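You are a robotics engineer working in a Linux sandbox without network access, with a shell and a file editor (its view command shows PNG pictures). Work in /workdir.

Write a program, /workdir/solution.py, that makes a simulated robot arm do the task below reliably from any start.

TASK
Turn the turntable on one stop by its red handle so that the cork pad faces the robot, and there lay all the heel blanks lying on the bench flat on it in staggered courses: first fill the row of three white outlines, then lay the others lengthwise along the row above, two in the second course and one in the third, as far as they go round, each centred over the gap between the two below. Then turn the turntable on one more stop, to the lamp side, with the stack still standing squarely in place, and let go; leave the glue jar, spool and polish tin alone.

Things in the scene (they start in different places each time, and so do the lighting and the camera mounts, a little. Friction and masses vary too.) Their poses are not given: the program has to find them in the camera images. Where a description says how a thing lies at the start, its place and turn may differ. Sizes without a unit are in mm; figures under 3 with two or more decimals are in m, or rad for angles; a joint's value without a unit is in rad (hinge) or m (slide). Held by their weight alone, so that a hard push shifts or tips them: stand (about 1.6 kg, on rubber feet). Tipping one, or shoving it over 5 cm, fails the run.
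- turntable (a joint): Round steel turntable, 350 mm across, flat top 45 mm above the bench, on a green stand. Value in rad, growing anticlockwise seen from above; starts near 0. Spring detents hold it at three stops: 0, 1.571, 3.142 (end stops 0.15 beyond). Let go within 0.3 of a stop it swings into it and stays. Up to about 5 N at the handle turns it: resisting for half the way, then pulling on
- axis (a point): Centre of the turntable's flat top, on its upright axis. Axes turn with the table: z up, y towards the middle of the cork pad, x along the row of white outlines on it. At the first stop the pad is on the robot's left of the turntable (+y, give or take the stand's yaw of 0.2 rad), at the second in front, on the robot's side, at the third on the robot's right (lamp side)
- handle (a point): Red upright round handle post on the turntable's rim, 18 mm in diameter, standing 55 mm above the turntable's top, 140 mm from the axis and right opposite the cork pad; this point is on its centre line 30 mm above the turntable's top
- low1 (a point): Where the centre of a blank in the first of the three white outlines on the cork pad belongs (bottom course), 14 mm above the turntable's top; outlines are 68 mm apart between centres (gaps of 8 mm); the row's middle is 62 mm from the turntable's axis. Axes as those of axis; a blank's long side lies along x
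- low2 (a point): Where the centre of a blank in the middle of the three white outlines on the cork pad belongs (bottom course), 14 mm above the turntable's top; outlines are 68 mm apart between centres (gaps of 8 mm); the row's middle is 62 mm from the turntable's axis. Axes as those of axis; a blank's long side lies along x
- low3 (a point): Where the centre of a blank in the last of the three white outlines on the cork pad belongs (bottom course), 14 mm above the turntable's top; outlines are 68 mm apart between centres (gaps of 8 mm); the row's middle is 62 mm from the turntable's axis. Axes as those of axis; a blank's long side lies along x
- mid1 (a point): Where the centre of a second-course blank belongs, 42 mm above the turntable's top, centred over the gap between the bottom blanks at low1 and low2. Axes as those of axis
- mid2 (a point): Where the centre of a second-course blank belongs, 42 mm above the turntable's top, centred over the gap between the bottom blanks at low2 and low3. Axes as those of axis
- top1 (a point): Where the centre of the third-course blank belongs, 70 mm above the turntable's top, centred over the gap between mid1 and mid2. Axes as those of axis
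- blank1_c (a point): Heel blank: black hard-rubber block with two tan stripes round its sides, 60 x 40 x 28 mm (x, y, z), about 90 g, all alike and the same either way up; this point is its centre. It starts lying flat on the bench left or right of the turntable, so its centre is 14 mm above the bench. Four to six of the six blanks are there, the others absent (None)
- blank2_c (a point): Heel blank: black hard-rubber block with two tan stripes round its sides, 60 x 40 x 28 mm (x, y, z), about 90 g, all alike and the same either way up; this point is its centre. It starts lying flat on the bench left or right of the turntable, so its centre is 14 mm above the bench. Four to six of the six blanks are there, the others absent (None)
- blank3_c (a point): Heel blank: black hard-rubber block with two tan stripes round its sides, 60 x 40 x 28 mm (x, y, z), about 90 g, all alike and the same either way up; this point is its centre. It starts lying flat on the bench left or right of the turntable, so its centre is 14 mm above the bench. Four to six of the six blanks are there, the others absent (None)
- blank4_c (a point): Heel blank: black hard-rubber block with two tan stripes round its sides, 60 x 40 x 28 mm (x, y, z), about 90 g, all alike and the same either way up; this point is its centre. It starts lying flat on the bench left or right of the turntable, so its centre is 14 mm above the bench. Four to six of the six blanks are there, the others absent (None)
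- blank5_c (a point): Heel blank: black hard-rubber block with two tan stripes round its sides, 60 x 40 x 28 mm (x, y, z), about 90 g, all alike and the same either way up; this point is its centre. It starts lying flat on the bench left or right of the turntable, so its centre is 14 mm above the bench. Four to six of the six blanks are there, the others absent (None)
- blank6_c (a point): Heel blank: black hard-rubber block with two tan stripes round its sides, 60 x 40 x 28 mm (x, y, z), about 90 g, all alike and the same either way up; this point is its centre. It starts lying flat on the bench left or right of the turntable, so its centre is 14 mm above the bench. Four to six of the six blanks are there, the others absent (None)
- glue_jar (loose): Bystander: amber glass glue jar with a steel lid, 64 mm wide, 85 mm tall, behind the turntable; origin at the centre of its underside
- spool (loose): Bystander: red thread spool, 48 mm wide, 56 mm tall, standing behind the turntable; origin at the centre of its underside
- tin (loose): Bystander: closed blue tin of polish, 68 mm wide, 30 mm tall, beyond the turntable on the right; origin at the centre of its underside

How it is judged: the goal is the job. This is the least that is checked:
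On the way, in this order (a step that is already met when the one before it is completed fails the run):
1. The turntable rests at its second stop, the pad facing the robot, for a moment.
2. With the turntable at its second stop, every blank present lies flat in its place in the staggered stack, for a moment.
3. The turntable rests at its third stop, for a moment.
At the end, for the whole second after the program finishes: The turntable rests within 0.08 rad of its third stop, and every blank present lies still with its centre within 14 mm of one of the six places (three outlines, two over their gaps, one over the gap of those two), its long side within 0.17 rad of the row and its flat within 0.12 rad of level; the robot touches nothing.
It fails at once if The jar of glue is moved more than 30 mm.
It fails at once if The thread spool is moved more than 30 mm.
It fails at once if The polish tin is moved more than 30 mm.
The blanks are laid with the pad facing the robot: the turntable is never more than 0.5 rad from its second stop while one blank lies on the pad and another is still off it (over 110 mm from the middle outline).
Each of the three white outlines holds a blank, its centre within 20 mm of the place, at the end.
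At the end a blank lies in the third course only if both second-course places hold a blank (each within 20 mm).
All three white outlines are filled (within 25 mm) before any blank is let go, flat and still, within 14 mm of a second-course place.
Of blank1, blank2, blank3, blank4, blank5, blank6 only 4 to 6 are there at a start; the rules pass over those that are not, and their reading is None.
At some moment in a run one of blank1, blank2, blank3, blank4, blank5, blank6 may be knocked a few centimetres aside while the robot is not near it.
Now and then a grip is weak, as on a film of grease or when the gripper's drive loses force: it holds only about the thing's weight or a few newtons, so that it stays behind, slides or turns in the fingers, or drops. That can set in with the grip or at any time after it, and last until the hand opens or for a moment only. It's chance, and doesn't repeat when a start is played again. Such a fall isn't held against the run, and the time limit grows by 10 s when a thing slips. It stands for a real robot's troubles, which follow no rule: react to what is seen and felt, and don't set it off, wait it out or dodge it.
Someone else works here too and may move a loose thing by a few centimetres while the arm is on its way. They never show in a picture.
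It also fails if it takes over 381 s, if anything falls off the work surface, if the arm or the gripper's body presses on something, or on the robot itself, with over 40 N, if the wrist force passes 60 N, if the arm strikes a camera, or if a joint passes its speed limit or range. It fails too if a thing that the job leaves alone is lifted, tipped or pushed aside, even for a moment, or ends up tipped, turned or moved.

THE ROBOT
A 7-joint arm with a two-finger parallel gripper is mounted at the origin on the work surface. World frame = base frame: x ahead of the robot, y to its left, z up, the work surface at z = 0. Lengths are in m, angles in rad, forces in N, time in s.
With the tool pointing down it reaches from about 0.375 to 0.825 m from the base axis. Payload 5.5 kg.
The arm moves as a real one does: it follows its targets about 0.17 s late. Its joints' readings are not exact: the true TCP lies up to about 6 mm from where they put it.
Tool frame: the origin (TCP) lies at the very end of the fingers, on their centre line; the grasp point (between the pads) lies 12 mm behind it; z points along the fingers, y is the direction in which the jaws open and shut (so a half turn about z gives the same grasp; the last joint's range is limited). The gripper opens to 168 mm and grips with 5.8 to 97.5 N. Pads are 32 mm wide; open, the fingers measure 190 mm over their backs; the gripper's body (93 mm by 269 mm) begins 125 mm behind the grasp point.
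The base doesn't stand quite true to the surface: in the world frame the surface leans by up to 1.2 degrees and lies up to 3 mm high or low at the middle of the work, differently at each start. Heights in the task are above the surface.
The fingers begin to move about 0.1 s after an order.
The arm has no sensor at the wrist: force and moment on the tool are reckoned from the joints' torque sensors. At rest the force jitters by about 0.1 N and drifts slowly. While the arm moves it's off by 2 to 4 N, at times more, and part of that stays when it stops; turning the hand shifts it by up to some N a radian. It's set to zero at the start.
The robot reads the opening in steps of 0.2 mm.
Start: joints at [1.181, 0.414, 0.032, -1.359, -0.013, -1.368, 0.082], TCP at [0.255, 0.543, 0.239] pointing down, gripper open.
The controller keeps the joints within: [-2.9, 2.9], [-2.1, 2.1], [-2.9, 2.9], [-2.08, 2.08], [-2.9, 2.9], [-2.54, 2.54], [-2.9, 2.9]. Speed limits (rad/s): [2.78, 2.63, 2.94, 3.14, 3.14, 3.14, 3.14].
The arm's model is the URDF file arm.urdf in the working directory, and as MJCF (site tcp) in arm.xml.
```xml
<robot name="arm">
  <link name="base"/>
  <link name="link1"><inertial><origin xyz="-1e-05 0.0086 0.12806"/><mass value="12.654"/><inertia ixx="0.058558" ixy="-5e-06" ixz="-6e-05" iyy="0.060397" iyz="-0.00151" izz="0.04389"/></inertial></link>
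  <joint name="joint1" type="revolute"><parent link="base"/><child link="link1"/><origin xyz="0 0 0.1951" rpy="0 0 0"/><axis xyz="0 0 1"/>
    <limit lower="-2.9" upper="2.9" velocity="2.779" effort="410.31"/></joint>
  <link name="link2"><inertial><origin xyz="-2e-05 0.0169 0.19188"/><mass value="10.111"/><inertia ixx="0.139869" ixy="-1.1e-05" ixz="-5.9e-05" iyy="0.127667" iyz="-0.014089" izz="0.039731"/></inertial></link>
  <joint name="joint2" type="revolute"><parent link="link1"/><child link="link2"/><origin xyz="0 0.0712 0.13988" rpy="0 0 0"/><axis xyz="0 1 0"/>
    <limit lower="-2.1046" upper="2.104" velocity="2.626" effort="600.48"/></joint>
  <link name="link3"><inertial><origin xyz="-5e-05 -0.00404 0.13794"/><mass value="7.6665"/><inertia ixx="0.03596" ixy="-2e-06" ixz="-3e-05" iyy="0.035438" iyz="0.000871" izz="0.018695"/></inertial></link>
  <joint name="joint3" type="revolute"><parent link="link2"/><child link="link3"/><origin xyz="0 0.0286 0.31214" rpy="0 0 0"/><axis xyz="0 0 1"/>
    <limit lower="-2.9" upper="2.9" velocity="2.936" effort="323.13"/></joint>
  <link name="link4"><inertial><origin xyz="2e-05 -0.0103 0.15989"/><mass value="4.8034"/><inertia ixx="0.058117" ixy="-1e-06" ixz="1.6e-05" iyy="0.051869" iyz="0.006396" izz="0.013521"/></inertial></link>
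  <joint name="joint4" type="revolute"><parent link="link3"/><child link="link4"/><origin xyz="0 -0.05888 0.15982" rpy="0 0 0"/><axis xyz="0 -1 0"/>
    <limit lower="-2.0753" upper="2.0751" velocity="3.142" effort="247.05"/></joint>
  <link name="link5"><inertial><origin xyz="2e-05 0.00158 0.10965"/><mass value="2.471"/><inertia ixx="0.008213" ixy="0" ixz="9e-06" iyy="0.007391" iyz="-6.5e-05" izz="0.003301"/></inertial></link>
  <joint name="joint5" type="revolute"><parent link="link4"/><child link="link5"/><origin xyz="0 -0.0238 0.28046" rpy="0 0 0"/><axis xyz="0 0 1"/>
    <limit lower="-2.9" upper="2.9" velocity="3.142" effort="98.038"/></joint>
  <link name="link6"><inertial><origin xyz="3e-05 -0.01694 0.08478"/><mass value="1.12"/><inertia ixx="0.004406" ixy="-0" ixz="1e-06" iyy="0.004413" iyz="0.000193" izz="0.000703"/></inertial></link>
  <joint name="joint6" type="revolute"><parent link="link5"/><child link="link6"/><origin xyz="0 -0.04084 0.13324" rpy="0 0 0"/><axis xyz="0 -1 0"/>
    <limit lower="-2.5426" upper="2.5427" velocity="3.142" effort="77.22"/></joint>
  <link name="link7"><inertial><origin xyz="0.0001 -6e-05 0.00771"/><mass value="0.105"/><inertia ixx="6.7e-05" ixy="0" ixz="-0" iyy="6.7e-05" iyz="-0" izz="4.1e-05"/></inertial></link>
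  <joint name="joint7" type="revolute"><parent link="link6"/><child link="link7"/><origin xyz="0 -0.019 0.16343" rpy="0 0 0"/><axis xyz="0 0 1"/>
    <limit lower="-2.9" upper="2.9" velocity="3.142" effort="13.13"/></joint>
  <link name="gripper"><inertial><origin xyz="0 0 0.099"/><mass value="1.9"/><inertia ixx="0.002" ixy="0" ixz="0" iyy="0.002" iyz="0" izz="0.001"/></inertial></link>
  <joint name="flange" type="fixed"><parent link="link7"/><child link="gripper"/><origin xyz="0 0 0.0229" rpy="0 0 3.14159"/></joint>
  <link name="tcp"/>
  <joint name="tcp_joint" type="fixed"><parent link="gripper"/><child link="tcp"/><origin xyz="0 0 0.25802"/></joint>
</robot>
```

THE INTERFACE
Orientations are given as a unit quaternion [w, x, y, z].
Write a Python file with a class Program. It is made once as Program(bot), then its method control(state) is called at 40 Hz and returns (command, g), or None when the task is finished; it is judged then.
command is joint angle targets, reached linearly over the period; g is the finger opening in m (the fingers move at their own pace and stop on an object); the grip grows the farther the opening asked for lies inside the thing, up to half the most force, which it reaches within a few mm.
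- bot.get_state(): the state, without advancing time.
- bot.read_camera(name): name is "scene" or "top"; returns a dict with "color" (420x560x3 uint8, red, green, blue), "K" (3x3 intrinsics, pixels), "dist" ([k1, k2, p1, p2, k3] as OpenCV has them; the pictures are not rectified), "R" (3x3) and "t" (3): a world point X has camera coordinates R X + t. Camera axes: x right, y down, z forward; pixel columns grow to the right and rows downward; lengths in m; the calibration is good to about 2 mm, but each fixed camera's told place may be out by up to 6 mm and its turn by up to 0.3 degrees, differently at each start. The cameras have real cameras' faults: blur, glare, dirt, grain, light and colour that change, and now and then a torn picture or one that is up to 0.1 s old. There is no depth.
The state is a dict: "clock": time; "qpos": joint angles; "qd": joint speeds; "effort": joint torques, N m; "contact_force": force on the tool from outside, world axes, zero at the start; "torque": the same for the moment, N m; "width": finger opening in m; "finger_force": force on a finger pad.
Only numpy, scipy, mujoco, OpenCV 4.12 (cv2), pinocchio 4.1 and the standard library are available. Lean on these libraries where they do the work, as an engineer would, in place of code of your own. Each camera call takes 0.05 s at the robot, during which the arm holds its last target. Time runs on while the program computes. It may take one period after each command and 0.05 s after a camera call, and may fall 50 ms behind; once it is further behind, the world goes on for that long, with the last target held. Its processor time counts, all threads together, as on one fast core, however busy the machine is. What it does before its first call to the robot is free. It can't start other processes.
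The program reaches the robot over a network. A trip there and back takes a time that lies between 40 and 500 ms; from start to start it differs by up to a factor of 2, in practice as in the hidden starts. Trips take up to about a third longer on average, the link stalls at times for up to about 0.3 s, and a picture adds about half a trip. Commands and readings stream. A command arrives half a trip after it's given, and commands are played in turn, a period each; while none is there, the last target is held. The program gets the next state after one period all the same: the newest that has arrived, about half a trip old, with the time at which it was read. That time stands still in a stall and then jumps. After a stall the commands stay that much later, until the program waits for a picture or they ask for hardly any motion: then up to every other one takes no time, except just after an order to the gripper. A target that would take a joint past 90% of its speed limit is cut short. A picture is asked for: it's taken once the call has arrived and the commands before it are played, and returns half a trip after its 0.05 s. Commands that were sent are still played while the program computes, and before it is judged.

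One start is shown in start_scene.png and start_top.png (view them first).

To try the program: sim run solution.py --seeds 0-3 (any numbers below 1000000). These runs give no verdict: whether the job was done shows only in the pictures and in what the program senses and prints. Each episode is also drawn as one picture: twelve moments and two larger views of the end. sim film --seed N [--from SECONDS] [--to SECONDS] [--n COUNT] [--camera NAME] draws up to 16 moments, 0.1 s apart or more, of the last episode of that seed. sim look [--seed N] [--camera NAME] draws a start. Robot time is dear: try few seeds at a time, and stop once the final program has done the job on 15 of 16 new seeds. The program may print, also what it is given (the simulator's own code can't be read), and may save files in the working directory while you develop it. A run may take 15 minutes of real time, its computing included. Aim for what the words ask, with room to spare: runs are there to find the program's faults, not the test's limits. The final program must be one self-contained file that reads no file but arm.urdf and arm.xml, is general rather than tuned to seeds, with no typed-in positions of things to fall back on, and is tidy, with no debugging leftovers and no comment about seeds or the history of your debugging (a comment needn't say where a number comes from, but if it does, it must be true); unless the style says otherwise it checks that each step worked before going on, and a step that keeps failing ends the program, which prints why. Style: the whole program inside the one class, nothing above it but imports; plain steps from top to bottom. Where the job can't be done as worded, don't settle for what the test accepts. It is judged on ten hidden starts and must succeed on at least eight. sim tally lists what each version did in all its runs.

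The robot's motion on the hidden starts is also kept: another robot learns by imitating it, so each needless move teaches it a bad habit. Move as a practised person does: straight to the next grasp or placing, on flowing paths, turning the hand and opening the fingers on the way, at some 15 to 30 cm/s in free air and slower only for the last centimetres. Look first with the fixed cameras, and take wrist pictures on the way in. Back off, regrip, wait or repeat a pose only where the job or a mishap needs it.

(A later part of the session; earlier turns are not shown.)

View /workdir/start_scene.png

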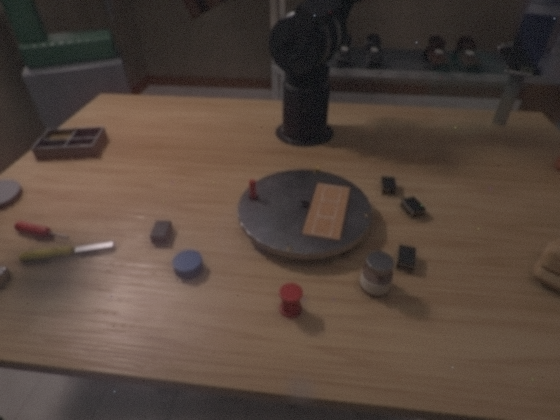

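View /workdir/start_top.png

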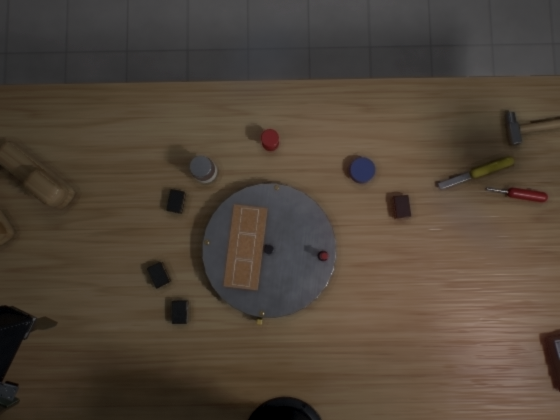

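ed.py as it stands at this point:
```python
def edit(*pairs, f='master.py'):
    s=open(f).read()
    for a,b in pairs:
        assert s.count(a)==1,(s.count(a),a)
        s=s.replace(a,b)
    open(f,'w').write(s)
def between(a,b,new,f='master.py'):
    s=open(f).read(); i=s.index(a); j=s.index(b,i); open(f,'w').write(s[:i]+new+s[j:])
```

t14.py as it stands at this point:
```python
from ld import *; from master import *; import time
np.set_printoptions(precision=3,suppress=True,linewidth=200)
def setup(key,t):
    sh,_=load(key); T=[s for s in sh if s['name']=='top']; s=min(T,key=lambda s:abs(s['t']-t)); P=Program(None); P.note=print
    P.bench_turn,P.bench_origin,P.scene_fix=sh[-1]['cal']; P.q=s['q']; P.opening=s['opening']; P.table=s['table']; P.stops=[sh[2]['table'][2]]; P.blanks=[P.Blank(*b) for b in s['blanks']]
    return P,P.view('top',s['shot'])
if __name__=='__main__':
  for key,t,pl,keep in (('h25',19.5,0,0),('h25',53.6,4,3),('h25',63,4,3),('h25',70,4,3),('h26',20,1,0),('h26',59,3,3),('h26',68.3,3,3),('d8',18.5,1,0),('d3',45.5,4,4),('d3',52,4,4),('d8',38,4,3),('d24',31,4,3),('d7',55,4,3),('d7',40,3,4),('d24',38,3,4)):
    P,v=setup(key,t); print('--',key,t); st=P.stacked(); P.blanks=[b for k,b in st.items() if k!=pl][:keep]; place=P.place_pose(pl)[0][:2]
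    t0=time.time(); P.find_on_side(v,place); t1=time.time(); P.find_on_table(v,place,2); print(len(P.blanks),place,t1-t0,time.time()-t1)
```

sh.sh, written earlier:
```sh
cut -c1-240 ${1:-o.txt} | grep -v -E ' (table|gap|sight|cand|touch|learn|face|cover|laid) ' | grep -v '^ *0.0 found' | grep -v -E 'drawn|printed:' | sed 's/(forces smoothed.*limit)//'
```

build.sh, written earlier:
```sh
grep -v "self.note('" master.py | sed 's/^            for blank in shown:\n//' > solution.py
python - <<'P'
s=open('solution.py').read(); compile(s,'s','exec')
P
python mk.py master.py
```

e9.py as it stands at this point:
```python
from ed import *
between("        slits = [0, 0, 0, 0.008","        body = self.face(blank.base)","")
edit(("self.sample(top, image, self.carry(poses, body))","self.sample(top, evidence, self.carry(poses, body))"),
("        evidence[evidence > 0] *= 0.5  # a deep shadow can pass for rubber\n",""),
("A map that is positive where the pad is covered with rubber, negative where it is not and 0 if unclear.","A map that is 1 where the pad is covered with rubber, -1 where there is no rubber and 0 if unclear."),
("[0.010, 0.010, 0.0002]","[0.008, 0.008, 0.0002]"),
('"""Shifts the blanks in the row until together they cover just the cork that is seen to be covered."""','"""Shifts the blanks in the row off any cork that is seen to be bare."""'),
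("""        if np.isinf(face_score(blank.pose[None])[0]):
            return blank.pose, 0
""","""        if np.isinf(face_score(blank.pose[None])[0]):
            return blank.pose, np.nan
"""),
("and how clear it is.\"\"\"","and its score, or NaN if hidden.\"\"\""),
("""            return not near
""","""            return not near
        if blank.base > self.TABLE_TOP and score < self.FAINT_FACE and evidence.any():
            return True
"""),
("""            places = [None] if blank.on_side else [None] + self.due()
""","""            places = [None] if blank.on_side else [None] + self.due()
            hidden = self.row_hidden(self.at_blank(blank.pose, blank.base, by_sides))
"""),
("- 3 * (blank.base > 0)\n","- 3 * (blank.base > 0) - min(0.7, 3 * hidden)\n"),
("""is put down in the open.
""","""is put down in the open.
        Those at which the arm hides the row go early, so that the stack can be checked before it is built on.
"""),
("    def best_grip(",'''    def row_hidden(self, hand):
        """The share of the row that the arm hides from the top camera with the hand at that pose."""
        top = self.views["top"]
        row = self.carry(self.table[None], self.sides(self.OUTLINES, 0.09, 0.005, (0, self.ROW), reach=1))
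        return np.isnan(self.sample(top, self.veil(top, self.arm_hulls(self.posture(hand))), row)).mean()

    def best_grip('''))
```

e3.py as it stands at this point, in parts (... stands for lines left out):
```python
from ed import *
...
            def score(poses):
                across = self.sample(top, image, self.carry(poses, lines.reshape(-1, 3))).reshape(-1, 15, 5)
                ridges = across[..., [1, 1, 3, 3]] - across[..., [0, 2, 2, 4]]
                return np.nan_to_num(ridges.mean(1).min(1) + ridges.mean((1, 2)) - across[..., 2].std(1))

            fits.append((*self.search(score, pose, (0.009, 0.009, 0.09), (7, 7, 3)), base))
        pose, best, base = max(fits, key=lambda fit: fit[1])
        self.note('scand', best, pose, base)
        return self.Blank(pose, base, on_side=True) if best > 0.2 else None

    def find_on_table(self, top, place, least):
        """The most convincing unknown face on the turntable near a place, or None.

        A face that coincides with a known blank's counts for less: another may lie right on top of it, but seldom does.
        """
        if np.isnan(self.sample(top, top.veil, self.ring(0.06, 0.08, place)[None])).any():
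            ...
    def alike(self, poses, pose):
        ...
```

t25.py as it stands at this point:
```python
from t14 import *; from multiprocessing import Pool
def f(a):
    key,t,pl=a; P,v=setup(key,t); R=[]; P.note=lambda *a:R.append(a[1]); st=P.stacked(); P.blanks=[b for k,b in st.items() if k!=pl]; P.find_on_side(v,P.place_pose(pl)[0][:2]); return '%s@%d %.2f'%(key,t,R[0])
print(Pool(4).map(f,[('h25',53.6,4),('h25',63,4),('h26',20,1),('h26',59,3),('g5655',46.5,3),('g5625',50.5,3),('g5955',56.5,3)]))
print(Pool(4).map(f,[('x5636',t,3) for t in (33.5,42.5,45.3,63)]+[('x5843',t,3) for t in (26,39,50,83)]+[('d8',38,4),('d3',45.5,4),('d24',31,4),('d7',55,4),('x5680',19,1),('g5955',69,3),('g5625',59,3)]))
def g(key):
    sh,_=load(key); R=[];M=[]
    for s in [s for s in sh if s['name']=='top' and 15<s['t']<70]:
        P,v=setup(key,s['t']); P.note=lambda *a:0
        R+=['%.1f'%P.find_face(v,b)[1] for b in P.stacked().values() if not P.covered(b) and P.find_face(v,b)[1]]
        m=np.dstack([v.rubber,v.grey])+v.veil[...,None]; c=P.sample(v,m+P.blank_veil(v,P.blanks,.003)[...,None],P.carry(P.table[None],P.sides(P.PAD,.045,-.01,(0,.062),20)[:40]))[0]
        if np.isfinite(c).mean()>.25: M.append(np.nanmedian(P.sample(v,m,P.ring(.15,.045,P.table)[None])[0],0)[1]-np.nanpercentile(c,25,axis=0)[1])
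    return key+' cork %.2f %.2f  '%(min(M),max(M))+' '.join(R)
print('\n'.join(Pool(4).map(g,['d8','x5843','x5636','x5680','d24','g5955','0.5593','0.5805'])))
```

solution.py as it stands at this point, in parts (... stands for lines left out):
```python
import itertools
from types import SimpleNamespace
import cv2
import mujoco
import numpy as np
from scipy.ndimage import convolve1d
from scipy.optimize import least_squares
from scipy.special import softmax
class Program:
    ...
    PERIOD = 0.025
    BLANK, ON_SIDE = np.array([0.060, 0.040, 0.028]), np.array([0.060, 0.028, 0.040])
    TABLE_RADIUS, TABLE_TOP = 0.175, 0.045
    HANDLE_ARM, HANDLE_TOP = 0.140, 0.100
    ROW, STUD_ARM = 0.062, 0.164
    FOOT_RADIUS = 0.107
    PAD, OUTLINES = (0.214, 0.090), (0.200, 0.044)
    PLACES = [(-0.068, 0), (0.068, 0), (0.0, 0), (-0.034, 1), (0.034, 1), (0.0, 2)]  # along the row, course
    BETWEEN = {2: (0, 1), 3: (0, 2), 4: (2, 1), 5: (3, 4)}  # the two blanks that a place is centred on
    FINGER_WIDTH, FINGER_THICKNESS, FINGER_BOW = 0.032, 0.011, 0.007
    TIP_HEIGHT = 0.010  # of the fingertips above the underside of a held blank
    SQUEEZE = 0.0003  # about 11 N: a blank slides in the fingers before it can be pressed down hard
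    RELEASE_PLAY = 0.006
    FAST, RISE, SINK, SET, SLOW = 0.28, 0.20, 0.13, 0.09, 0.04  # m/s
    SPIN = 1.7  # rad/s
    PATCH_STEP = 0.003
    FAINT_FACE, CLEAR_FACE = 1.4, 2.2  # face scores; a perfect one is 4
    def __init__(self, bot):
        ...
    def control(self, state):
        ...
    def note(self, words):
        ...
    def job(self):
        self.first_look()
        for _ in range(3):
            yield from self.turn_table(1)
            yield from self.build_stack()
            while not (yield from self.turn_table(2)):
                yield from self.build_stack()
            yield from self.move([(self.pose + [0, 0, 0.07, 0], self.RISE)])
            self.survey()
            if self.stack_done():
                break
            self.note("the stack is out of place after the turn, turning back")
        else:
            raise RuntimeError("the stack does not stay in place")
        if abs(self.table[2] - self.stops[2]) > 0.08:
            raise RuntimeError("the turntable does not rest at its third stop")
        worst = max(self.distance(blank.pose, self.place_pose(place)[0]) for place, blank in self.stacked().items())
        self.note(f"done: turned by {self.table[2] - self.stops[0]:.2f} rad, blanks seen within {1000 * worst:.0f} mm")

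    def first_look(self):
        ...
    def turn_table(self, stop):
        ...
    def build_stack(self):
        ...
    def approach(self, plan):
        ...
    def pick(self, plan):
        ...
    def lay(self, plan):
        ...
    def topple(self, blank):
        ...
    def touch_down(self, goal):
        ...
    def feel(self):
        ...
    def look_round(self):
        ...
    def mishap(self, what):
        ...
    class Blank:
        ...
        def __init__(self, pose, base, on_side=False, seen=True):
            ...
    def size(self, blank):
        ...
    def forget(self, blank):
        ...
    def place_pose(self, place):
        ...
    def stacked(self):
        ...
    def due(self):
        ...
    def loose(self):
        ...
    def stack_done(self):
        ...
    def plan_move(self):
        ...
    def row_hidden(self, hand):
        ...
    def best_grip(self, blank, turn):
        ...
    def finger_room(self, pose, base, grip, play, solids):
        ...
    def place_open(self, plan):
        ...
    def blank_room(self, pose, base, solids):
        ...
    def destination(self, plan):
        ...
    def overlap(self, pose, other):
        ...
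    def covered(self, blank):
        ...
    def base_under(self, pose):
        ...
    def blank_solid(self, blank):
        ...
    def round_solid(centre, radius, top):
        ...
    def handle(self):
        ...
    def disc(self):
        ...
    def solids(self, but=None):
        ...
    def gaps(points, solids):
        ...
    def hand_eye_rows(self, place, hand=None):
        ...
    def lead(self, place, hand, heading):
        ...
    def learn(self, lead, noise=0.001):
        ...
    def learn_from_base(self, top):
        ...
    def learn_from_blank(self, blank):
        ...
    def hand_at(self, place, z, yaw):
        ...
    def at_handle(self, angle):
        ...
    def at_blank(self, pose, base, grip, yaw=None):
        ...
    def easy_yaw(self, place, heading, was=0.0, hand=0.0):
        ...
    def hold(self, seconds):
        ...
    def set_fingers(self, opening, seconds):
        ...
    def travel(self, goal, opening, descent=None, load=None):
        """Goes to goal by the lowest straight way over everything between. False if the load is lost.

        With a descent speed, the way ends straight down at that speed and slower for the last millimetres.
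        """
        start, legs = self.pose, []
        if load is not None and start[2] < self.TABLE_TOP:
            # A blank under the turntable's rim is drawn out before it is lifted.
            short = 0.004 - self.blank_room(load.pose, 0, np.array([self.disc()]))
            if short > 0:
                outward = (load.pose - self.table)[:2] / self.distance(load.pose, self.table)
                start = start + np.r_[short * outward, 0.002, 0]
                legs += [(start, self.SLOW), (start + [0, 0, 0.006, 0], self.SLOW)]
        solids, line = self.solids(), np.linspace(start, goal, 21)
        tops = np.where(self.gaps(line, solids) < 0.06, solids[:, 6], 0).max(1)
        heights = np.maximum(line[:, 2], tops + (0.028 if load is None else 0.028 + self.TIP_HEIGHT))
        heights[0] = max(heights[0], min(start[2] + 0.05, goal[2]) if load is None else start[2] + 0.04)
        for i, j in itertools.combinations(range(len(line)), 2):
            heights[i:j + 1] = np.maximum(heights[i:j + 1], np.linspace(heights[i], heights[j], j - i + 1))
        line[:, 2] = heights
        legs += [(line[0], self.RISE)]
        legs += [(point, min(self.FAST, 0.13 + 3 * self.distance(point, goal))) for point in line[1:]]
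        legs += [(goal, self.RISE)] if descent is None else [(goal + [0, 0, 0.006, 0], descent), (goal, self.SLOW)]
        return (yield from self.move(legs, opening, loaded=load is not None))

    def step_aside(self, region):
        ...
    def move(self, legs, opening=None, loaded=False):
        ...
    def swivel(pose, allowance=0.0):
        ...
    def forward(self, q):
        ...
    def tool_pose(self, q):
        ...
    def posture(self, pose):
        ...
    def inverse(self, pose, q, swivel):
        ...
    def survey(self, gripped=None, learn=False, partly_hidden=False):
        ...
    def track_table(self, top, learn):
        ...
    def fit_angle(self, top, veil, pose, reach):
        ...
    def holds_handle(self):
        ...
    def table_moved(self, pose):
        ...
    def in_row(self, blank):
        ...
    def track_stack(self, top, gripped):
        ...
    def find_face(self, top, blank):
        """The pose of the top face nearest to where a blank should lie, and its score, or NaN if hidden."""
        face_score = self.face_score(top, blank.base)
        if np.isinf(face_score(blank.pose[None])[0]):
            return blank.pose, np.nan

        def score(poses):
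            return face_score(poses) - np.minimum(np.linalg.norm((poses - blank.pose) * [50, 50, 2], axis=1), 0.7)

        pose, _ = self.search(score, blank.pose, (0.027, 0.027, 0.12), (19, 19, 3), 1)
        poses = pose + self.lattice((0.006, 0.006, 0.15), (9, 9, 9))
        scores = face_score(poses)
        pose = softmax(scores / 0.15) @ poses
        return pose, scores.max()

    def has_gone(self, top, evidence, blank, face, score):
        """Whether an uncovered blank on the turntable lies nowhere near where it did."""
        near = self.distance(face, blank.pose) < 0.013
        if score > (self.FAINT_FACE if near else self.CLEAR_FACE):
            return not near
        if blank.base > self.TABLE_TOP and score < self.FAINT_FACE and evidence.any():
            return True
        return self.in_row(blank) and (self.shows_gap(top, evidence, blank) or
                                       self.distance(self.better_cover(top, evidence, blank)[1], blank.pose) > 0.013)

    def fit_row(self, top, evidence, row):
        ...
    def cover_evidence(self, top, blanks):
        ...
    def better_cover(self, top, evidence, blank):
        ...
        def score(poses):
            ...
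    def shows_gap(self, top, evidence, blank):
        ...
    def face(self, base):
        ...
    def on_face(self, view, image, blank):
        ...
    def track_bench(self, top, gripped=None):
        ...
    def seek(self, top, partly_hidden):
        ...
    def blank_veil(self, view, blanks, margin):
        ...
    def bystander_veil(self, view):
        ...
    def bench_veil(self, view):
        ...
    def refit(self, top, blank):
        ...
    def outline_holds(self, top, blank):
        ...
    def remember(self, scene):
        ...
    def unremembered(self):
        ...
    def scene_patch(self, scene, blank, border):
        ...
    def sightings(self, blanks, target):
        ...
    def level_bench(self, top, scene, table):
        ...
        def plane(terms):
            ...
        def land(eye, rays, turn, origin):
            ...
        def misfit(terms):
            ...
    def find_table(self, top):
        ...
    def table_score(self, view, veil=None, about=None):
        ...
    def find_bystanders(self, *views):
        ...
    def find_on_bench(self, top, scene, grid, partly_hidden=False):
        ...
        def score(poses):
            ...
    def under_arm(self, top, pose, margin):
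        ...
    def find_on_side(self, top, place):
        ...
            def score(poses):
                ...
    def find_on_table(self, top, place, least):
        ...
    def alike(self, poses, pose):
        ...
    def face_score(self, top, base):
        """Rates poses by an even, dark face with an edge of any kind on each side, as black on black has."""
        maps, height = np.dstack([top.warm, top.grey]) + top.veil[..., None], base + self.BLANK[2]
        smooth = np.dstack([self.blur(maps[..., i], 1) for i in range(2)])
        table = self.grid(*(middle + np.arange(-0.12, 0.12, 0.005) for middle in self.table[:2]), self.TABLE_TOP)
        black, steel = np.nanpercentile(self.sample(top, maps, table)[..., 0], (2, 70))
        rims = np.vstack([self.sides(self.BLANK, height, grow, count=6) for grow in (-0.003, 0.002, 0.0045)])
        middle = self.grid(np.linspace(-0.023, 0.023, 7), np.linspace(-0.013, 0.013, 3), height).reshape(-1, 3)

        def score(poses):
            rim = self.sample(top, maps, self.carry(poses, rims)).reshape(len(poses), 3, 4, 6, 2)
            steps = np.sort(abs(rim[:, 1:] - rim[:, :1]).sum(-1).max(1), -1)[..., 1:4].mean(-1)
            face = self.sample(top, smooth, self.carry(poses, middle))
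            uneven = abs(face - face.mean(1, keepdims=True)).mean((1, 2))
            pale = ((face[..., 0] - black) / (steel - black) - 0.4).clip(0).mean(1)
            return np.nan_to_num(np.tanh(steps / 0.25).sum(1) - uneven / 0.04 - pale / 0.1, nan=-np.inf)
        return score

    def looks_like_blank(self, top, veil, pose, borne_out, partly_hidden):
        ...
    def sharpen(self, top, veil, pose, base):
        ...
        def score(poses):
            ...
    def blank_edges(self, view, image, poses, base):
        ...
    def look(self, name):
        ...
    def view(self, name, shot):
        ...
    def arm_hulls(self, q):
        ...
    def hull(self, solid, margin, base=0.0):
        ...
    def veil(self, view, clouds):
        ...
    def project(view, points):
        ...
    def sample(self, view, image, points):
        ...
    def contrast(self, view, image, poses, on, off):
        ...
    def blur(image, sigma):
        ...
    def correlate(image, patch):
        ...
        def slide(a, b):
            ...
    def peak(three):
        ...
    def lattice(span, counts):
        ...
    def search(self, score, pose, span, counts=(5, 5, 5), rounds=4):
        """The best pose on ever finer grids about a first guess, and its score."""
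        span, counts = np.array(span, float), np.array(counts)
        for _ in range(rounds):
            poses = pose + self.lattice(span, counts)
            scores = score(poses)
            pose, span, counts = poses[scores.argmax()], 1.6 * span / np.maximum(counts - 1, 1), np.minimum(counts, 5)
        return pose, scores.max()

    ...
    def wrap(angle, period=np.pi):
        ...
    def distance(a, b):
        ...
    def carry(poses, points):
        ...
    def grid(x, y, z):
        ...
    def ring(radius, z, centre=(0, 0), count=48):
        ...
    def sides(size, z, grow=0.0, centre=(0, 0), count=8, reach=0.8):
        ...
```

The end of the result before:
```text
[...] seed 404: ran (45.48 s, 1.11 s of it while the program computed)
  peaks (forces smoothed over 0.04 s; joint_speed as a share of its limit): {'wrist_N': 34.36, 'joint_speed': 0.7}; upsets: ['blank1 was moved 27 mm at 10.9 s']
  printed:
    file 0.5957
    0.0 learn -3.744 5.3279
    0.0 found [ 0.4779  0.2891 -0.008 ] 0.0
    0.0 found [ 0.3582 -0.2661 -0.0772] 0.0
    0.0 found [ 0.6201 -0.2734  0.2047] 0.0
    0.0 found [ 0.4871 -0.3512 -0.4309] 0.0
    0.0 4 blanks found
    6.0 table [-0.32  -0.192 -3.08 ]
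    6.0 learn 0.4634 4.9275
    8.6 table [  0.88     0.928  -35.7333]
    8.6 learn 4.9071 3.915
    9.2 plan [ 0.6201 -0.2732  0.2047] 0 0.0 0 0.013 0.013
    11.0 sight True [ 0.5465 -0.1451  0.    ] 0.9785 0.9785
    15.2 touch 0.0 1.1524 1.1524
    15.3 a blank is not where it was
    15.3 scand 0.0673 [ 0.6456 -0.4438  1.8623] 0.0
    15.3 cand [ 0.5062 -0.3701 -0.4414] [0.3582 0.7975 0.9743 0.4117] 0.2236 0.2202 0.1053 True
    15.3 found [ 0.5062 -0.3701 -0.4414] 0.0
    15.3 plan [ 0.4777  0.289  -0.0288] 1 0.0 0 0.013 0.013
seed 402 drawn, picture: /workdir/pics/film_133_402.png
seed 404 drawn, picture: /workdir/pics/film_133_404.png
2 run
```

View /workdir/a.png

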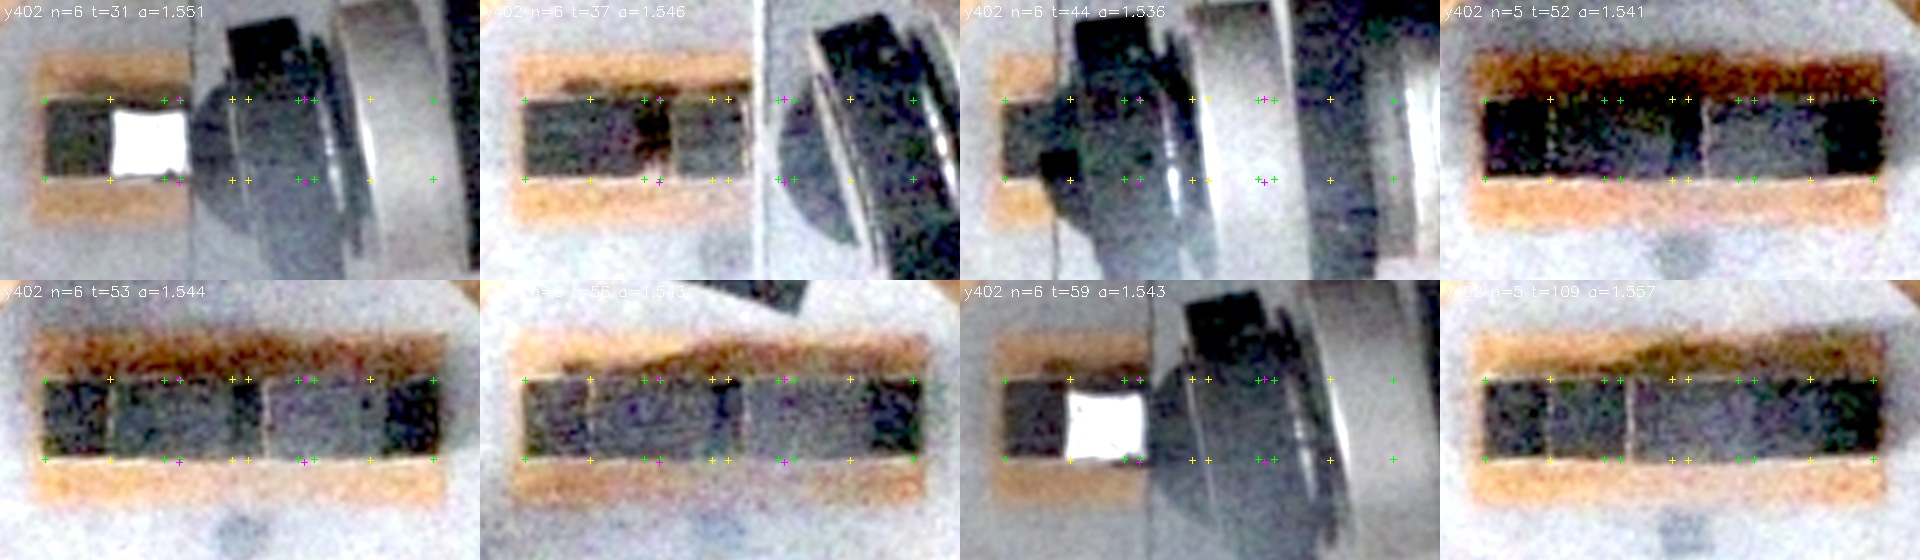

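```bash
cd /workdir && python - <<'E'
from ed import *
edit(("""        if blank.base > self.TABLE_TOP and score < self.FAINT_FACE and evidence.any():
            return True
""",""),
("            return blank.pose, np.nan\n","            return blank.pose, 0\n"),("and its score, or NaN if hidden.","and its score."),
("self.blur(maps[..., i], 1) for","self.blur(maps[..., i], 1.4) for"),
("""        worst = max(""","""        if self.find_on_side(self.views["top"], self.place_pose(2)[0][:2]):
            raise RuntimeError("a blank has tumbled off the stack unnoticed")
        worst = max("""),
("""        self.note('scand', best, pose, base)
        return self.Blank(pose, base, on_side=True) if best > 0.7 else None
""","""        rims = (self.carry(pose[None], self.sides(self.ON_SIDE, base + self.ON_SIDE[2], grow)) for grow in (-0.003, 0.012))
        inside, outside = (np.nanmedian(self.sample(top, top.warm, rim)) for rim in rims)
        self.note('scand', best, pose, base, outside - inside)
        return self.Blank(pose, base, on_side=True) if best > 0.7 and outside - inside > 0.2 else None
""".replace("        rims = (self.carry(pose[None], self.sides(self.ON_SIDE, base + self.ON_SIDE[2], grow)) for grow in (-0.003, 0.012))\n        inside, outside = (np.nanmedian(self.sample(top, top.warm, rim)) for rim in rims)\n","        rims = [self.sides(self.ON_SIDE, base + self.ON_SIDE[2], grow) for grow in (0.012, -0.003)]\n        darker = np.median(self.contrast(top, top.warm, pose[None], *rims))  # unlike a tool's bright blade\n").replace("outside - inside","darker")),
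("""        tops = np.where(self.gaps(line, solids)""","""        radii = np.hypot(line[:, :1], line[:, 1:2])
        line[:, :2] *= np.maximum(1, min(0.38, radii[0, 0], radii[-1, 0]) / radii)  # round the arm's own base
        tops = np.where(self.gaps(line, solids)"""))
E
sed -i "s/R.append(a\[1\]); st=/R.append((a[1],a[4])); st=/; s/'%s@%d %.2f'%(key,t,R\[0\])/'%s@%d %.2f %.2f'%(key,t,*R[0])/; s/\['d8','x5843','x5636','x5680','d24','g5955','0.5593','0.5805'\]/['d8','y402','x5636','d24','g5625','h26','y309']/; s/15<s\['t'\]<70/15<s['t']<66/" t25.py; python t25.py; python - <<'E'
from t14 import *
for key,t in (('y402',6),('y402',7),('y402',52),('y404',15.5),('y309',53),('y402',64.5)):
    P,v=setup(key,t); P.find_on_side(v,(.6,-.33) if t<52.5 else P.place_pose(2)[0][:2])
sh,lg=load('y404'); F=np.array([np.r_[st['clock'],st['contact_force'],p] for st,q,g,p in lg]); k=np.linalg.norm(F[:,1:4],axis=1).argmax(); print(F[k-24:k+12:4])
E
```

```text
['h25@53 1.48 0.04', 'h25@63 1.40 -0.03', 'h26@20 1.45 0.30', 'h26@59 1.85 0.31', 'g5655@46 1.13 0.28', 'g5625@50 1.17 0.11', 'g5955@56 0.99 0.44']
['x5636@33 0.30 -0.02', 'x5636@42 0.29 0.01', 'x5636@45 0.28 0.01', 'x5636@63 0.29 0.01', 'x5843@26 0.47 0.00', 'x5843@39 0.51 -0.01', 'x5843@50 0.44 -0.00', 'x5843@83 0.45 0.00', 'd8@38 0.15 0.01', 'd3@45 0.04 0.01', 'd24@31 0.19 -0.01', 'd7@55 0.15 -0.01', 'x5680@19 0.28 0.00', 'g5955@69 0.30 0.00', 'g5625@59 0.00 -0.07']
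d8 cork 0.70 1.14  -3.0 -3.4 2.5 2.4 3.3 3.3 2.7 2.7 2.3 3.2 2.4 2.3 1.2 2.3 1.8 2.4
y402 cork 0.40 0.63  2.1 2.9 2.6 2.3 2.1 2.1 2.5 1.6 2.3 1.3 1.9 2.3 2.4 1.5 0.4 0.9 0.3 2.1
x5636 cork 0.74 1.01  3.1 2.7 2.7 2.6 3.2 2.3 2.6 2.3 2.5 2.2 2.5 1.6 2.4 2.4 2.6 2.3 2.9 2.4 2.7 2.2 2.3 2.6 2.2 2.3
d24 cork 0.46 0.55  2.8 3.1 2.9 2.9 2.6 2.5 2.9 3.0 2.2 2.5 2.3 2.4
g5625 cork 0.46 0.49  2.7 2.7 2.8 2.8 3.0 2.9 2.6 2.8 2.4 2.9 2.7 2.9 2.6 2.9 2.9 2.8 3.0 2.9 2.8 2.6 2.7 2.8 2.9 2.8 2.9 2.7 2.8
h26 cork 0.42 0.51  -1.4 -2.9 3.2 3.2 3.2 3.2 3.2 3.2 3.2 3.1 2.5 3.0 3.0 2.9 2.9 2.9 2.9 3.0 2.8 3.0 2.9 2.9
y309 cork 0.41 0.47  2.8 2.2 2.8 2.6 2.9 3.0 2.7 2.8 1.0 1.0
scand 0.6857817 [ 0.666 -0.45   1.92 ] 0.0 -0.024802446
scand 0.67685103 [ 0.669 -0.46   1.92 ] 0.0 -0.026987076
scand 0.5965471 [ 0.647 -0.466  1.907] 0.0 -0.041514874
scand 0.058278173 [ 0.668 -0.438  1.874] 0.0 -0.0028715134
scand 0.7898521 [ 0.523 -0.069  0.018] 0.045 0.1940167
scand 0.18251139 [ 0.535 -0.157  0.018] 0.0 0.0069391727
[[36.667  2.081  2.319  0.34   0.484 -0.019  0.091 -1.564]
 [36.767  3.54   4.184 -0.569  0.484 -0.019  0.086 -1.564]
 [36.867  1.016  3.823 -0.864  0.484 -0.019  0.083 -1.564]
 [36.967  2.769  2.07  -0.392  0.484 -0.019  0.083 -1.564]
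 [37.067  2.09   2.576 -1.856  0.484 -0.019  0.082 -1.564]
 [37.158  1.281  2.744 -2.783  0.484 -0.019  0.082 -1.564]
 [37.267 -4.578 -0.946 31.906  0.484 -0.019  0.083 -1.564]
 [37.683  1.482  2.74  -0.966  0.484 -0.019  0.085 -1.564]
 [37.783  1.42   2.688 -1.18   0.484 -0.019  0.095 -1.564]]
```

```bash
cd /workdir && python - <<'E'
from ed import *
edit(("self.blur(maps[..., i], 1.4) for","self.blur(maps[..., i], 1) for"))
between("        rims = [self.sides(self.ON_SIDE","        self.note('scand'",'''        rubber = self.grid([-0.011, 0, 0.011], np.linspace(-0.025, 0.025, 11), base + self.ON_SIDE[2])[..., [1, 0, 2]]
        palest = self.sample(top, top.warm, self.carry(pose, rubber.reshape(-1, 3)).reshape(3, -1, 3)).mean(1).max()
        darker = np.nanmedian(self.sample(top, top.warm + veil, spots)) - palest  # unlike a tool's blade and shadow
''')
E
python t25.py 2>/dev/null| head -2;  python - <<'E'
from t14 import *
for key,t in (('y402',6),('y402',7),('y402',52),('y404',15.5),('y309',53),('h26',32.5)):
    P,v=setup(key,t); P.blanks=[b for b in P.blanks if not b.on_side]; P.find_on_side(v,(.35,.25) if key=='h26' else (.6,-.33) if t<52.5 else P.place_pose(2)[0][:2])
E
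```

```text
['h25@53 1.48 0.51', 'h25@63 1.40 0.51', 'h26@20 1.45 0.51', 'h26@59 1.85 0.46', 'g5655@46 1.13 0.38', 'g5625@50 1.17 0.53', 'g5955@56 0.99 0.52']
['x5636@33 0.30 -0.32', 'x5636@42 0.29 0.16', 'x5636@45 0.28 0.15', 'x5636@63 0.29 -0.11', 'x5843@26 0.47 -0.10', 'x5843@39 0.51 -0.14', 'x5843@50 0.44 -0.10', 'x5843@83 0.45 -0.12', 'd8@38 0.15 -0.28', 'd3@45 0.04 -0.00', 'd24@31 0.19 0.06', 'd7@55 0.15 -0.08', 'x5680@19 0.28 0.11', 'g5955@69 0.30 -0.14', 'g5625@59 0.00 -0.31']
scand 0.6857817 [ 0.666 -0.45   1.92 ] 0.0 -0.44981432
scand 0.67685103 [ 0.669 -0.46   1.92 ] 0.0 -0.47216988
scand 0.5965471 [ 0.647 -0.466  1.907] 0.0 -0.51835823
scand 0.058278173 [ 0.668 -0.438  1.874] 0.0 -0.061923027
scand 0.7898521 [ 0.523 -0.069  0.018] 0.045 0.28444004
scand 0.3286285 [0.271 0.139 1.571] 0.0 -0.0546093
```

```bash
cd /workdir && sh build.sh && awk 'length>120' solution.py; wc solution.py; cat solution.py | head -420
```

```bash
cd /workdir && sed -n 421,800p solution.py
```

```bash
cd /workdir && sed -n '801,$p' solution.py; cat sh.sh; cat ends.py
```

```text
 1318  8628 74774 solution.py
import itertools
from types import SimpleNamespace

import cv2
import mujoco
import numpy as np
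from scipy.ndimage import convolve1d
from scipy.optimize import least_squares
from scipy.special import softmax


class Program:
    """Turns the pad to the robot, stacks the heel blanks on it and turns it on to the lamp side.

    All places are in the bench frame: the world frame levelled to the bench, as the top camera sees it.
    A thing's pose is (x, y, yaw). The hand's pose is (x, y, z, yaw), pointing down, with the width of
    its pads along yaw and its jaws across it. The steps are generators that yield one command a period.
    """

    PERIOD = 0.025
    BLANK, ON_SIDE = np.array([0.060, 0.040, 0.028]), np.array([0.060, 0.028, 0.040])
    TABLE_RADIUS, TABLE_TOP = 0.175, 0.045
    HANDLE_ARM, HANDLE_TOP = 0.140, 0.100
    ROW, STUD_ARM = 0.062, 0.164
    FOOT_RADIUS = 0.107
    PAD, OUTLINES = (0.214, 0.090), (0.200, 0.044)
    PLACES = [(-0.068, 0), (0.068, 0), (0.0, 0), (-0.034, 1), (0.034, 1), (0.0, 2)]  # along the row, course
    BETWEEN = {2: (0, 1), 3: (0, 2), 4: (2, 1), 5: (3, 4)}  # the two blanks that a place is centred on
    FINGER_WIDTH, FINGER_THICKNESS, FINGER_BOW = 0.032, 0.011, 0.007
    TIP_HEIGHT = 0.010  # of the fingertips above the underside of a held blank
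    SQUEEZE = 0.0003  # about 11 N: a blank slides in the fingers before it can be pressed down hard
    RELEASE_PLAY = 0.006
    FAST, RISE, SINK, SET, SLOW = 0.28, 0.20, 0.13, 0.09, 0.04  # m/s
    SPIN = 1.7  # rad/s
    PATCH_STEP = 0.003
    FAINT_FACE, CLEAR_FACE = 1.4, 2.2  # face scores; a perfect one is 4

    def __init__(self, bot):
        cv2.setNumThreads(1)
        self.bot = bot
        self.model = mujoco.MjModel.from_xml_path("arm.xml")
        self.data = mujoco.MjData(self.model)
        self.bench_turn, self.bench_origin, self.scene_fix = np.eye(3), np.zeros(3), np.zeros(6)
        # The errors between hand and eye: seven joint offsets, the top camera's shift and its turn.
        self.hand_eye = np.zeros(13)
        self.hand_eye_doubt = np.diag(np.repeat([0.0025, 0.003, 0.0025], [7, 3, 3]) ** 2)
        self.stack_doubted = False  # the last picture showed a change in the stack
        self.felt = []  # the hand's place and the upward force on it, along the last loaded move
        self.blanks, self.bystanders, self.views = [], [], {}
        self.lost = []  # where each blank that is being sought was last known to be
        self.missed = []  # blanks that were thought to be seen, but were not there to be gripped
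        self.mishaps = 0
        self.elbow = 0.0  # the least that joint 3 is to swing the elbow out by
        self.steps = self.job()

    def control(self, state):
        self.state = state
        try:
            return next(self.steps, None)
        except RuntimeError as why:
            print("Stopped:", why)
            return None

    def note(self, words):
        print(f"{self.state['clock']:.1f} s: {words}")

    # ------------------------------------------------------------------ the job

    def job(self):
        self.first_look()
        for _ in range(3):
            yield from self.turn_table(1)
            yield from self.build_stack()
            while not (yield from self.turn_table(2)):
                yield from self.build_stack()
            yield from self.move([(self.pose + [0, 0, 0.07, 0], self.RISE)])
            self.survey()
            if self.stack_done():
                break
            self.note("the stack is out of place after the turn, turning back")
        else:
            raise RuntimeError("the stack does not stay in place")
        if abs(self.table[2] - self.stops[2]) > 0.08:
            raise RuntimeError("the turntable does not rest at its third stop")
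        if self.find_on_side(self.views["top"], self.place_pose(2)[0][:2]):
            raise RuntimeError("a blank has tumbled off the stack unnoticed")
        worst = max(self.distance(blank.pose, self.place_pose(place)[0]) for place, blank in self.stacked().items())
        self.note(f"done: turned by {self.table[2] - self.stops[0]:.2f} rad, blanks seen within {1000 * worst:.0f} mm")

    def first_look(self):
        """Finds the bench's lean, the turntable, the bystanders and the blanks."""
        self.q, self.opening = np.array(self.state["qpos"]), self.state["width"]
        for _ in range(4):
            shots = {name: self.bot.read_camera(name) for name in ("top", "scene")}
            top, scene = (self.view(*item) for item in shots.items())
            if self.level_bench(top, scene, self.find_table(top)):
                break
        else:
            raise RuntimeError("the two cameras do not agree on the bench")
        top, scene = (self.view(*item) for item in shots.items())
        self.pose = self.tool_pose(self.q)
        self.table = self.find_table(top)
        self.stops = self.table[2] + np.arange(3) * np.pi / 2
        self.learn_from_base(top)
        self.find_bystanders(top, scene)
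        beside = self.grid(self.table[0] + np.arange(-0.32, 0.2, 0.005), np.arange(-0.44, 0.44, 0.005), self.BLANK[2])
        for view in (top, self.look("top")):
            self.track_bench(view)
            while found := self.find_on_bench(view, scene, beside):
                self.blanks.append(found)
        self.remember(scene)
        self.note(f"{len(self.blanks)} blanks found")
        if not 4 <= len(self.blanks) <= 6:
            raise RuntimeError(f"{len(self.blanks)} blanks seen, where there should be four to six")

    def turn_table(self, stop):
        """Leads the handle round to a stop. Declines to go on to the last one with a faulty stack.

        The jaws close round the post without squeezing it, so it can slide along the pads and the stand
        takes no side load. The turntable's angle then shows where the hand truly is.
        """
        if stop == 2:
            self.elbow = -1.0  # so that the forearm does not hide the stack from the top camera
        for _ in range(4):
            # The stand may be moved while the arm first comes in, so the jaws are then kept well apart.
            yield from self.travel(self.at_handle(self.table[2]), 0.110 if stop == 1 else 0.052, self.SINK)
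            yield from self.set_fingers(0.019, 0.8 if stop == 1 else 0.2)
            self.survey(learn=stop == 1)
            if not self.holds_handle():
                self.note("the handle is not where it was")
                yield from self.set_fingers(0.045, 0.15)
                continue
            if stop == 2 and not self.stack_done():
                yield from self.set_fingers(0.045, 0.15)
                return False
            angles = np.linspace(self.table[2], self.stops[stop], 25)[1:]
            yield from self.move([(self.at_handle(angle), 0.15) for angle in angles])
            yield from self.hold(0.45 if stop == 1 else 0.2)
            self.table_moved(np.r_[self.table[:2], self.stops[stop]])
            self.survey(learn=stop == 1)
            yield from self.set_fingers(0.045, 0.15)
            if abs(self.table[2] - self.stops[stop]) < 0.2:
                self.table_moved(np.r_[self.table[:2], self.stops[stop]])
                return True
            self.note("the turntable did not come along")
            yield from self.step_aside(self.ring(0.15, self.TABLE_TOP, self.table[:2]))
            pose = self.find_table(self.look("top"))
            self.table_moved(np.r_[pose[:2], self.stops[1] + self.wrap(pose[2] - self.stops[1], 2 * np.pi)])
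        raise RuntimeError("the turntable does not follow its handle")

    def build_stack(self):
        """Moves one blank at a time until all lie in their places."""
        self.elbow = 0.0
        while not self.stack_done():
            if self.state["clock"] > 340:
                raise RuntimeError("out of time")
            if self.lost:
                yield from self.look_round()
                continue
            plan = self.plan_move()
            if plan is None:
                self.mishap("no blank leaves room for the fingers, looking again")
                self.forget(max(self.loose(), key=lambda blank: (blank.base, blank.on_side)))
                continue
            if plan.blank.base == 0 and plan.blank.patch is None:
                self.forget(plan.blank)
                continue
            if plan.place is None:
                self.mishap("a blank has to be put down on the open bench first")
            if (yield from self.approach(plan)) and (yield from self.pick(plan)):
                yield from self.lay(plan)

    def approach(self, plan):
        """Comes in over a blank and checks from there that neither it nor a neighbour has been moved."""
        blank, pose = plan.blank, plan.blank.pose
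        yield from self.travel(self.at_blank(pose, blank.base + 0.065, plan), plan.span + 2 * plan.play)
        near = [other for other in self.blanks if other.base == 0 and self.distance(other.pose, pose) < 0.125]
        if not near:
            return True
        shifts = self.sightings(near, blank)
        if all(shift is not None and not shift.any() for shift in shifts):
            return True
        for other, shift in zip(near, self.sightings(near, blank)):
            if shift is None:
                self.mishap("a blank is not where it was")
                self.forget(other)
            elif shift.any():
                self.mishap(f"a blank has been moved by {1000 * np.linalg.norm(shift):.0f} mm")
                other.pose = other.pose + shift
        room = self.finger_room(pose, blank.base, plan, plan.play, self.solids(blank))
        return not self.lost and blank.pose is pose and room > min(0.006, plan.room - 0.001)

    def pick(self, plan):
        """Grips the blank, and looks at the stack while the fingers close."""
        blank = plan.blank
        grasp = self.at_blank(blank.pose, blank.base, plan)
        yield from self.move([(grasp + [0, 0, 0.008, 0], self.SINK), (grasp, self.SLOW)])
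        yield from self.set_fingers(plan.span - self.SQUEEZE, 0.05)
        self.survey(gripped=blank)
        for _ in range(40):
            yield from self.hold(self.PERIOD)
            gripped = self.state["finger_force"] > 0.1 and abs(self.state["width"] - plan.span) < 0.001
            if gripped:
                break
        if not gripped:
            self.mishap("the fingers did not close on a blank")
            self.forget(blank)
            self.missed.append(blank)
        elif not self.lost and self.place_open(plan):
            return True
        yield from self.set_fingers(plan.span + 2 * plan.play, 0.2)
        return False

    def lay(self, plan):
        """Carries the gripped blank to its place, sets it down and lets go."""
        blank, grasp = plan.blank, self.pose
        self.blanks.remove(blank)
        while True:
            pose, base = self.destination(plan)
            pose[2] = self.easy_yaw(pose, pose[2] + plan.turn, blank.pose[2] + plan.turn, grasp[3]) - plan.turn
            goal = self.at_blank(pose, base - 0.0005, plan, grasp[3] + pose[2] - blank.pose[2])
            if not (yield from self.travel(goal, self.opening, self.SET, load=blank)):
                self.mishap("a blank slipped from the fingers")
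                self.lost.append(self.felt[-1][:2])
                return
            early = yield from self.touch_down(goal)
            if early < 0.005 or plan.place not in self.BETWEEN:
                break
            self.mishap(f"a blank touched down {1000 * early:.0f} mm early, putting it on the bench to take it afresh")
            plan.place = None
        laid = self.Blank(pose, base, blank.on_side, seen=False)
        clean = early < 0.005 and self.state["finger_force"] > 0.1
        if clean and plan.place in (0, 1) and blank.base == 0 and 2 not in self.stacked():
            laid.moved_by = (blank.pose, grasp, goal)
        self.blanks.append(laid)
        yield from self.set_fingers(plan.span + 2 * self.RELEASE_PLAY, self.PERIOD)
        self.survey(gripped=laid)
        if blank.on_side and plan.turn == 0:
            yield from self.topple(laid)

    def topple(self, blank):
        """With the jaws round a blank that stands on its side, tips it flat by a rising push of one pad."""
        across = np.array([-np.sin(self.pose[3]), np.cos(self.pose[3]), 0, 0])
        rooms = self.gaps(self.pose + np.outer([0.07, -0.07], across), self.solids(blank)).min(1)
        across *= 1 if rooms[0] > rooms[1] else -1
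        yield from self.set_fingers(0.066, 0.1)
        touch = self.pose + 0.015 * across + [0, 0, 0.012, 0]
        yield from self.move([(touch, self.SET), (touch + 0.034 * across + [0, 0, 0.018, 0], self.SLOW)])
        blank.pose = blank.pose + 0.034 * across[:3]
        self.forget(blank)

    def touch_down(self, goal):
        """Waits for the hand to arrive. Gives the height above goal at which the blank first met something."""
        for _ in range(30):
            self.feel()
            if self.felt[-1][2] < goal[2] + 0.002:
                break
            yield from self.hold(self.PERIOD)
        felt = np.array([row for row in self.felt if self.distance(row, goal) < 0.02])
        heights, push = felt[:, 2] - goal[2], felt[:, 3] - np.median(felt[:, 3])
        return heights[push > 6].max(initial=0.0)

    def feel(self):
        self.felt.append(np.r_[self.tool_pose(self.state["qpos"])[:3], self.state["contact_force"][2]])

    def look_round(self):
        """Takes the arm out of the cameras' way and looks for a blank it has lost track of."""
        missing = len(self.lost)
        for radius in (0.08, 0.15, 0.25):
            yield from self.step_aside(self.ring(radius, 0.03, self.lost[0]))
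            self.survey()
            if len(self.lost) == missing and radius > 0.1:
                self.survey(partly_hidden=True)
            if len(self.lost) != missing:
                return
        raise RuntimeError("a blank cannot be found")

    def mishap(self, what):
        self.note(what)
        self.mishaps += 1
        if self.mishaps > 20:
            raise RuntimeError("the blanks keep going astray")

    # ------------------------------------------------------------------ what to move where

    class Blank:
        """What is known of one blank; base is the height of its underside."""

        def __init__(self, pose, base, on_side=False, seen=True):
            self.pose, self.base, self.on_side, self.seen = pose, base, on_side, seen
            self.doubted = False  # the last picture did not show it here
            self.faint = None  # the stretches of its outline that never showed clearly
            self.patch = None  # how it looks to the scene camera
            self.moved_by = None  # where it lay, and the hand's poses at gripping and letting go

    def size(self, blank):
        return self.ON_SIDE if blank.on_side else self.BLANK

    def forget(self, blank):
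        self.blanks.remove(blank)
        self.lost.append(blank.pose[:2])

    def place_pose(self, place):
        along, course = self.PLACES[place]
        centre = self.carry(self.table, [[along, self.ROW, 0]])[0]
        return np.r_[centre[:2], self.table[2]], self.TABLE_TOP + course * self.BLANK[2]

    def stacked(self):
        """The blanks that lie squarely in their places, on blanks that do, by place."""
        filled = {}
        for place, (_, course) in enumerate(self.PLACES):
            pose, base = self.place_pose(place)
            if course == 0 or all(below in filled for below in self.BETWEEN[place]):
                for blank in self.blanks:
                    off, askew = self.distance(blank.pose, pose), abs(self.wrap(blank.pose[2] - pose[2]))
                    if abs(blank.base - base) < 0.005 and askew < 0.115 and not blank.on_side:
                        if off < 0.009 or (off < 0.0105 and self.covered(blank)):
                            filled[place] = blank
        if filled.keys() == {0, 1} and self.distance(filled[0].pose, filled[1].pose) < 0.126:
            # They leave no room for the middle one, so the worse of them has to be laid again.
            del filled[max(filled, key=lambda place: self.distance(filled[place].pose, self.place_pose(place)[0]))]
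        return filled

    def due(self):
        """The empty places of the lowest course that is not full."""
        filled = self.stacked()
        empty = [place for place in range(len(self.PLACES)) if place not in filled]
        return [place for place in empty if self.PLACES[place][1] == self.PLACES[empty[0]][1]]

    def loose(self):
        stacked = self.stacked().values()
        return [blank for blank in self.blanks if blank not in stacked]

    def stack_done(self):
        return not self.lost and not self.loose()

    def plan_move(self):
        """Chooses a blank, a grip and a place, or gives None if no blank leaves room for the fingers.

        A grip by the ends fits only at a place with no neighbour, so those places go first to the blanks
        that leave no room for a grip by the sides. A blank that fits nowhere is put down in the open.
        Those at which the arm hides the row go early, so that the stack can be checked before it is built on.
        """
        plans = []
        for blank in self.loose():
            if self.covered(blank):
                continue
            by_sides, by_ends = self.best_grip(blank, 0.0), self.best_grip(blank, np.pi / 2)
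            places = [None] if blank.on_side else [None] + self.due()
            hidden = self.row_hidden(self.at_blank(blank.pose, blank.base, by_sides))
            for grip, place in itertools.product((by_sides, by_ends), places):
                plan = SimpleNamespace(**vars(grip), blank=blank, place=place)
                if plan.room < 0.002 or not self.place_open(plan):
                    continue
                plan.cost = self.distance(self.pose, blank.pose) - 3 * (blank.base > 0) - min(0.7, 3 * hidden)
                plan.cost += 60 * max(0, 0.009 - plan.room) + 10 * abs(plan.shift)
                if place is None:
                    needless = grip is by_sides and blank.base == 0 and not blank.on_side
                    plan.cost += 2 + 0.5 * (grip is by_ends) + 3 * needless
                else:
                    plan.cost += self.distance(blank.pose, self.place_pose(place)[0]) + 0.5 * (place == 2)
                    if grip is by_ends:
                        plan.cost += -1 if by_sides.room < 0.007 <= by_ends.room else 0.1
                plans.append(plan)
        return min(plans, key=lambda plan: plan.cost, default=None)

    def row_hidden(self, hand):
        """The share of the row that the arm hides from the top camera with the hand at that pose."""
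        top = self.views["top"]
        row = self.carry(self.table[None], self.sides(self.OUTLINES, 0.09, 0.005, (0, self.ROW), reach=1))
        return np.isnan(self.sample(top, self.veil(top, self.arm_hulls(self.posture(hand))), row)).mean()

    def best_grip(self, blank, turn):
        """The opening, and the shift along the pads, that leave the fingers most room at a blank."""
        span, grips = self.size(blank)[0 if turn else 1], []
        solids = self.solids(blank)
        for shift, play in itertools.product((0, -0.008, 0.008, -0.016, 0.016), (0.013, 0.010, 0.007, 0.005)):
            grip = SimpleNamespace(turn=turn, span=span, shift=shift, play=play)
            grip.room = min(play, self.finger_room(blank.pose, blank.base, grip, play, solids))
            if grip.room >= 0.010:
                return grip
            grips.append(grip)
        return max(grips, key=lambda grip: grip.room - 0.2 * abs(grip.shift))

    def finger_room(self, pose, base, grip, play, solids):
        """The least gap between the solids and fingers that stand open by play on each side of a blank."""
        along = grip.shift + np.linspace(-0.5, 0.5, 5) * self.FINGER_WIDTH
        across = grip.span / 2 + np.array([0.5, 1]) * (play + self.FINGER_THICKNESS)
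        fingers = self.carry(pose + [0, 0, grip.turn], self.grid(along, np.r_[across, -across], 0).reshape(-1, 3))
        above_tips = solids[:, 6] - base - self.TIP_HEIGHT
        gaps = self.gaps(fingers, solids) - np.interp(above_tips, [0.025, 0.05], [0, self.FINGER_BOW])
        return gaps[:, above_tips > -0.004].min(initial=1.0)

    def place_open(self, plan):
        """Whether the plan's place is due, and clear for both the blank and the fingers."""
        if plan.place is None:
            return True
        if plan.place not in self.due():
            return False
        pose, base = self.destination(plan)
        solids = self.solids(plan.blank)
        rooms = [self.finger_room(pose + [0, 0, half], base, plan, self.RELEASE_PLAY, solids) for half in (0, np.pi)]
        return min(rooms) > 0.001 and self.blank_room(pose, base, solids) > 0

    def blank_room(self, pose, base, solids):
        outline = self.carry(pose, self.sides(self.BLANK, 0, reach=1))
        return self.gaps(outline, solids[solids[:, 6] > base + 0.015]).min(initial=1.0)

    def destination(self, plan):
        """The pose and base for the plan's blank: its place in the stack, or else an open spot on the bench."""
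        if plan.place is not None:
            pose, base = self.place_pose(plan.place)
            row, filled = np.array([np.cos(pose[2]), np.sin(pose[2]), 0]), self.stacked()
            offsets = {place: (blank.pose - pose) @ row for place, blank in filled.items()}
            shift = np.sign(self.PLACES[plan.place][0]) * 0.001
            if plan.place in self.BETWEEN and all(place in filled for place in self.BETWEEN[plan.place]):
                shift = np.mean([offsets[place] for place in self.BETWEEN[plan.place]])
            beside = [offsets[place] for place in filled if filled[place].base == base and abs(offsets[place]) < 0.1]
            if len(beside) == 1:
                shift -= np.sign(beside[0]) * max(0, self.BLANK[0] + 0.005 - abs(beside[0] - shift))
```

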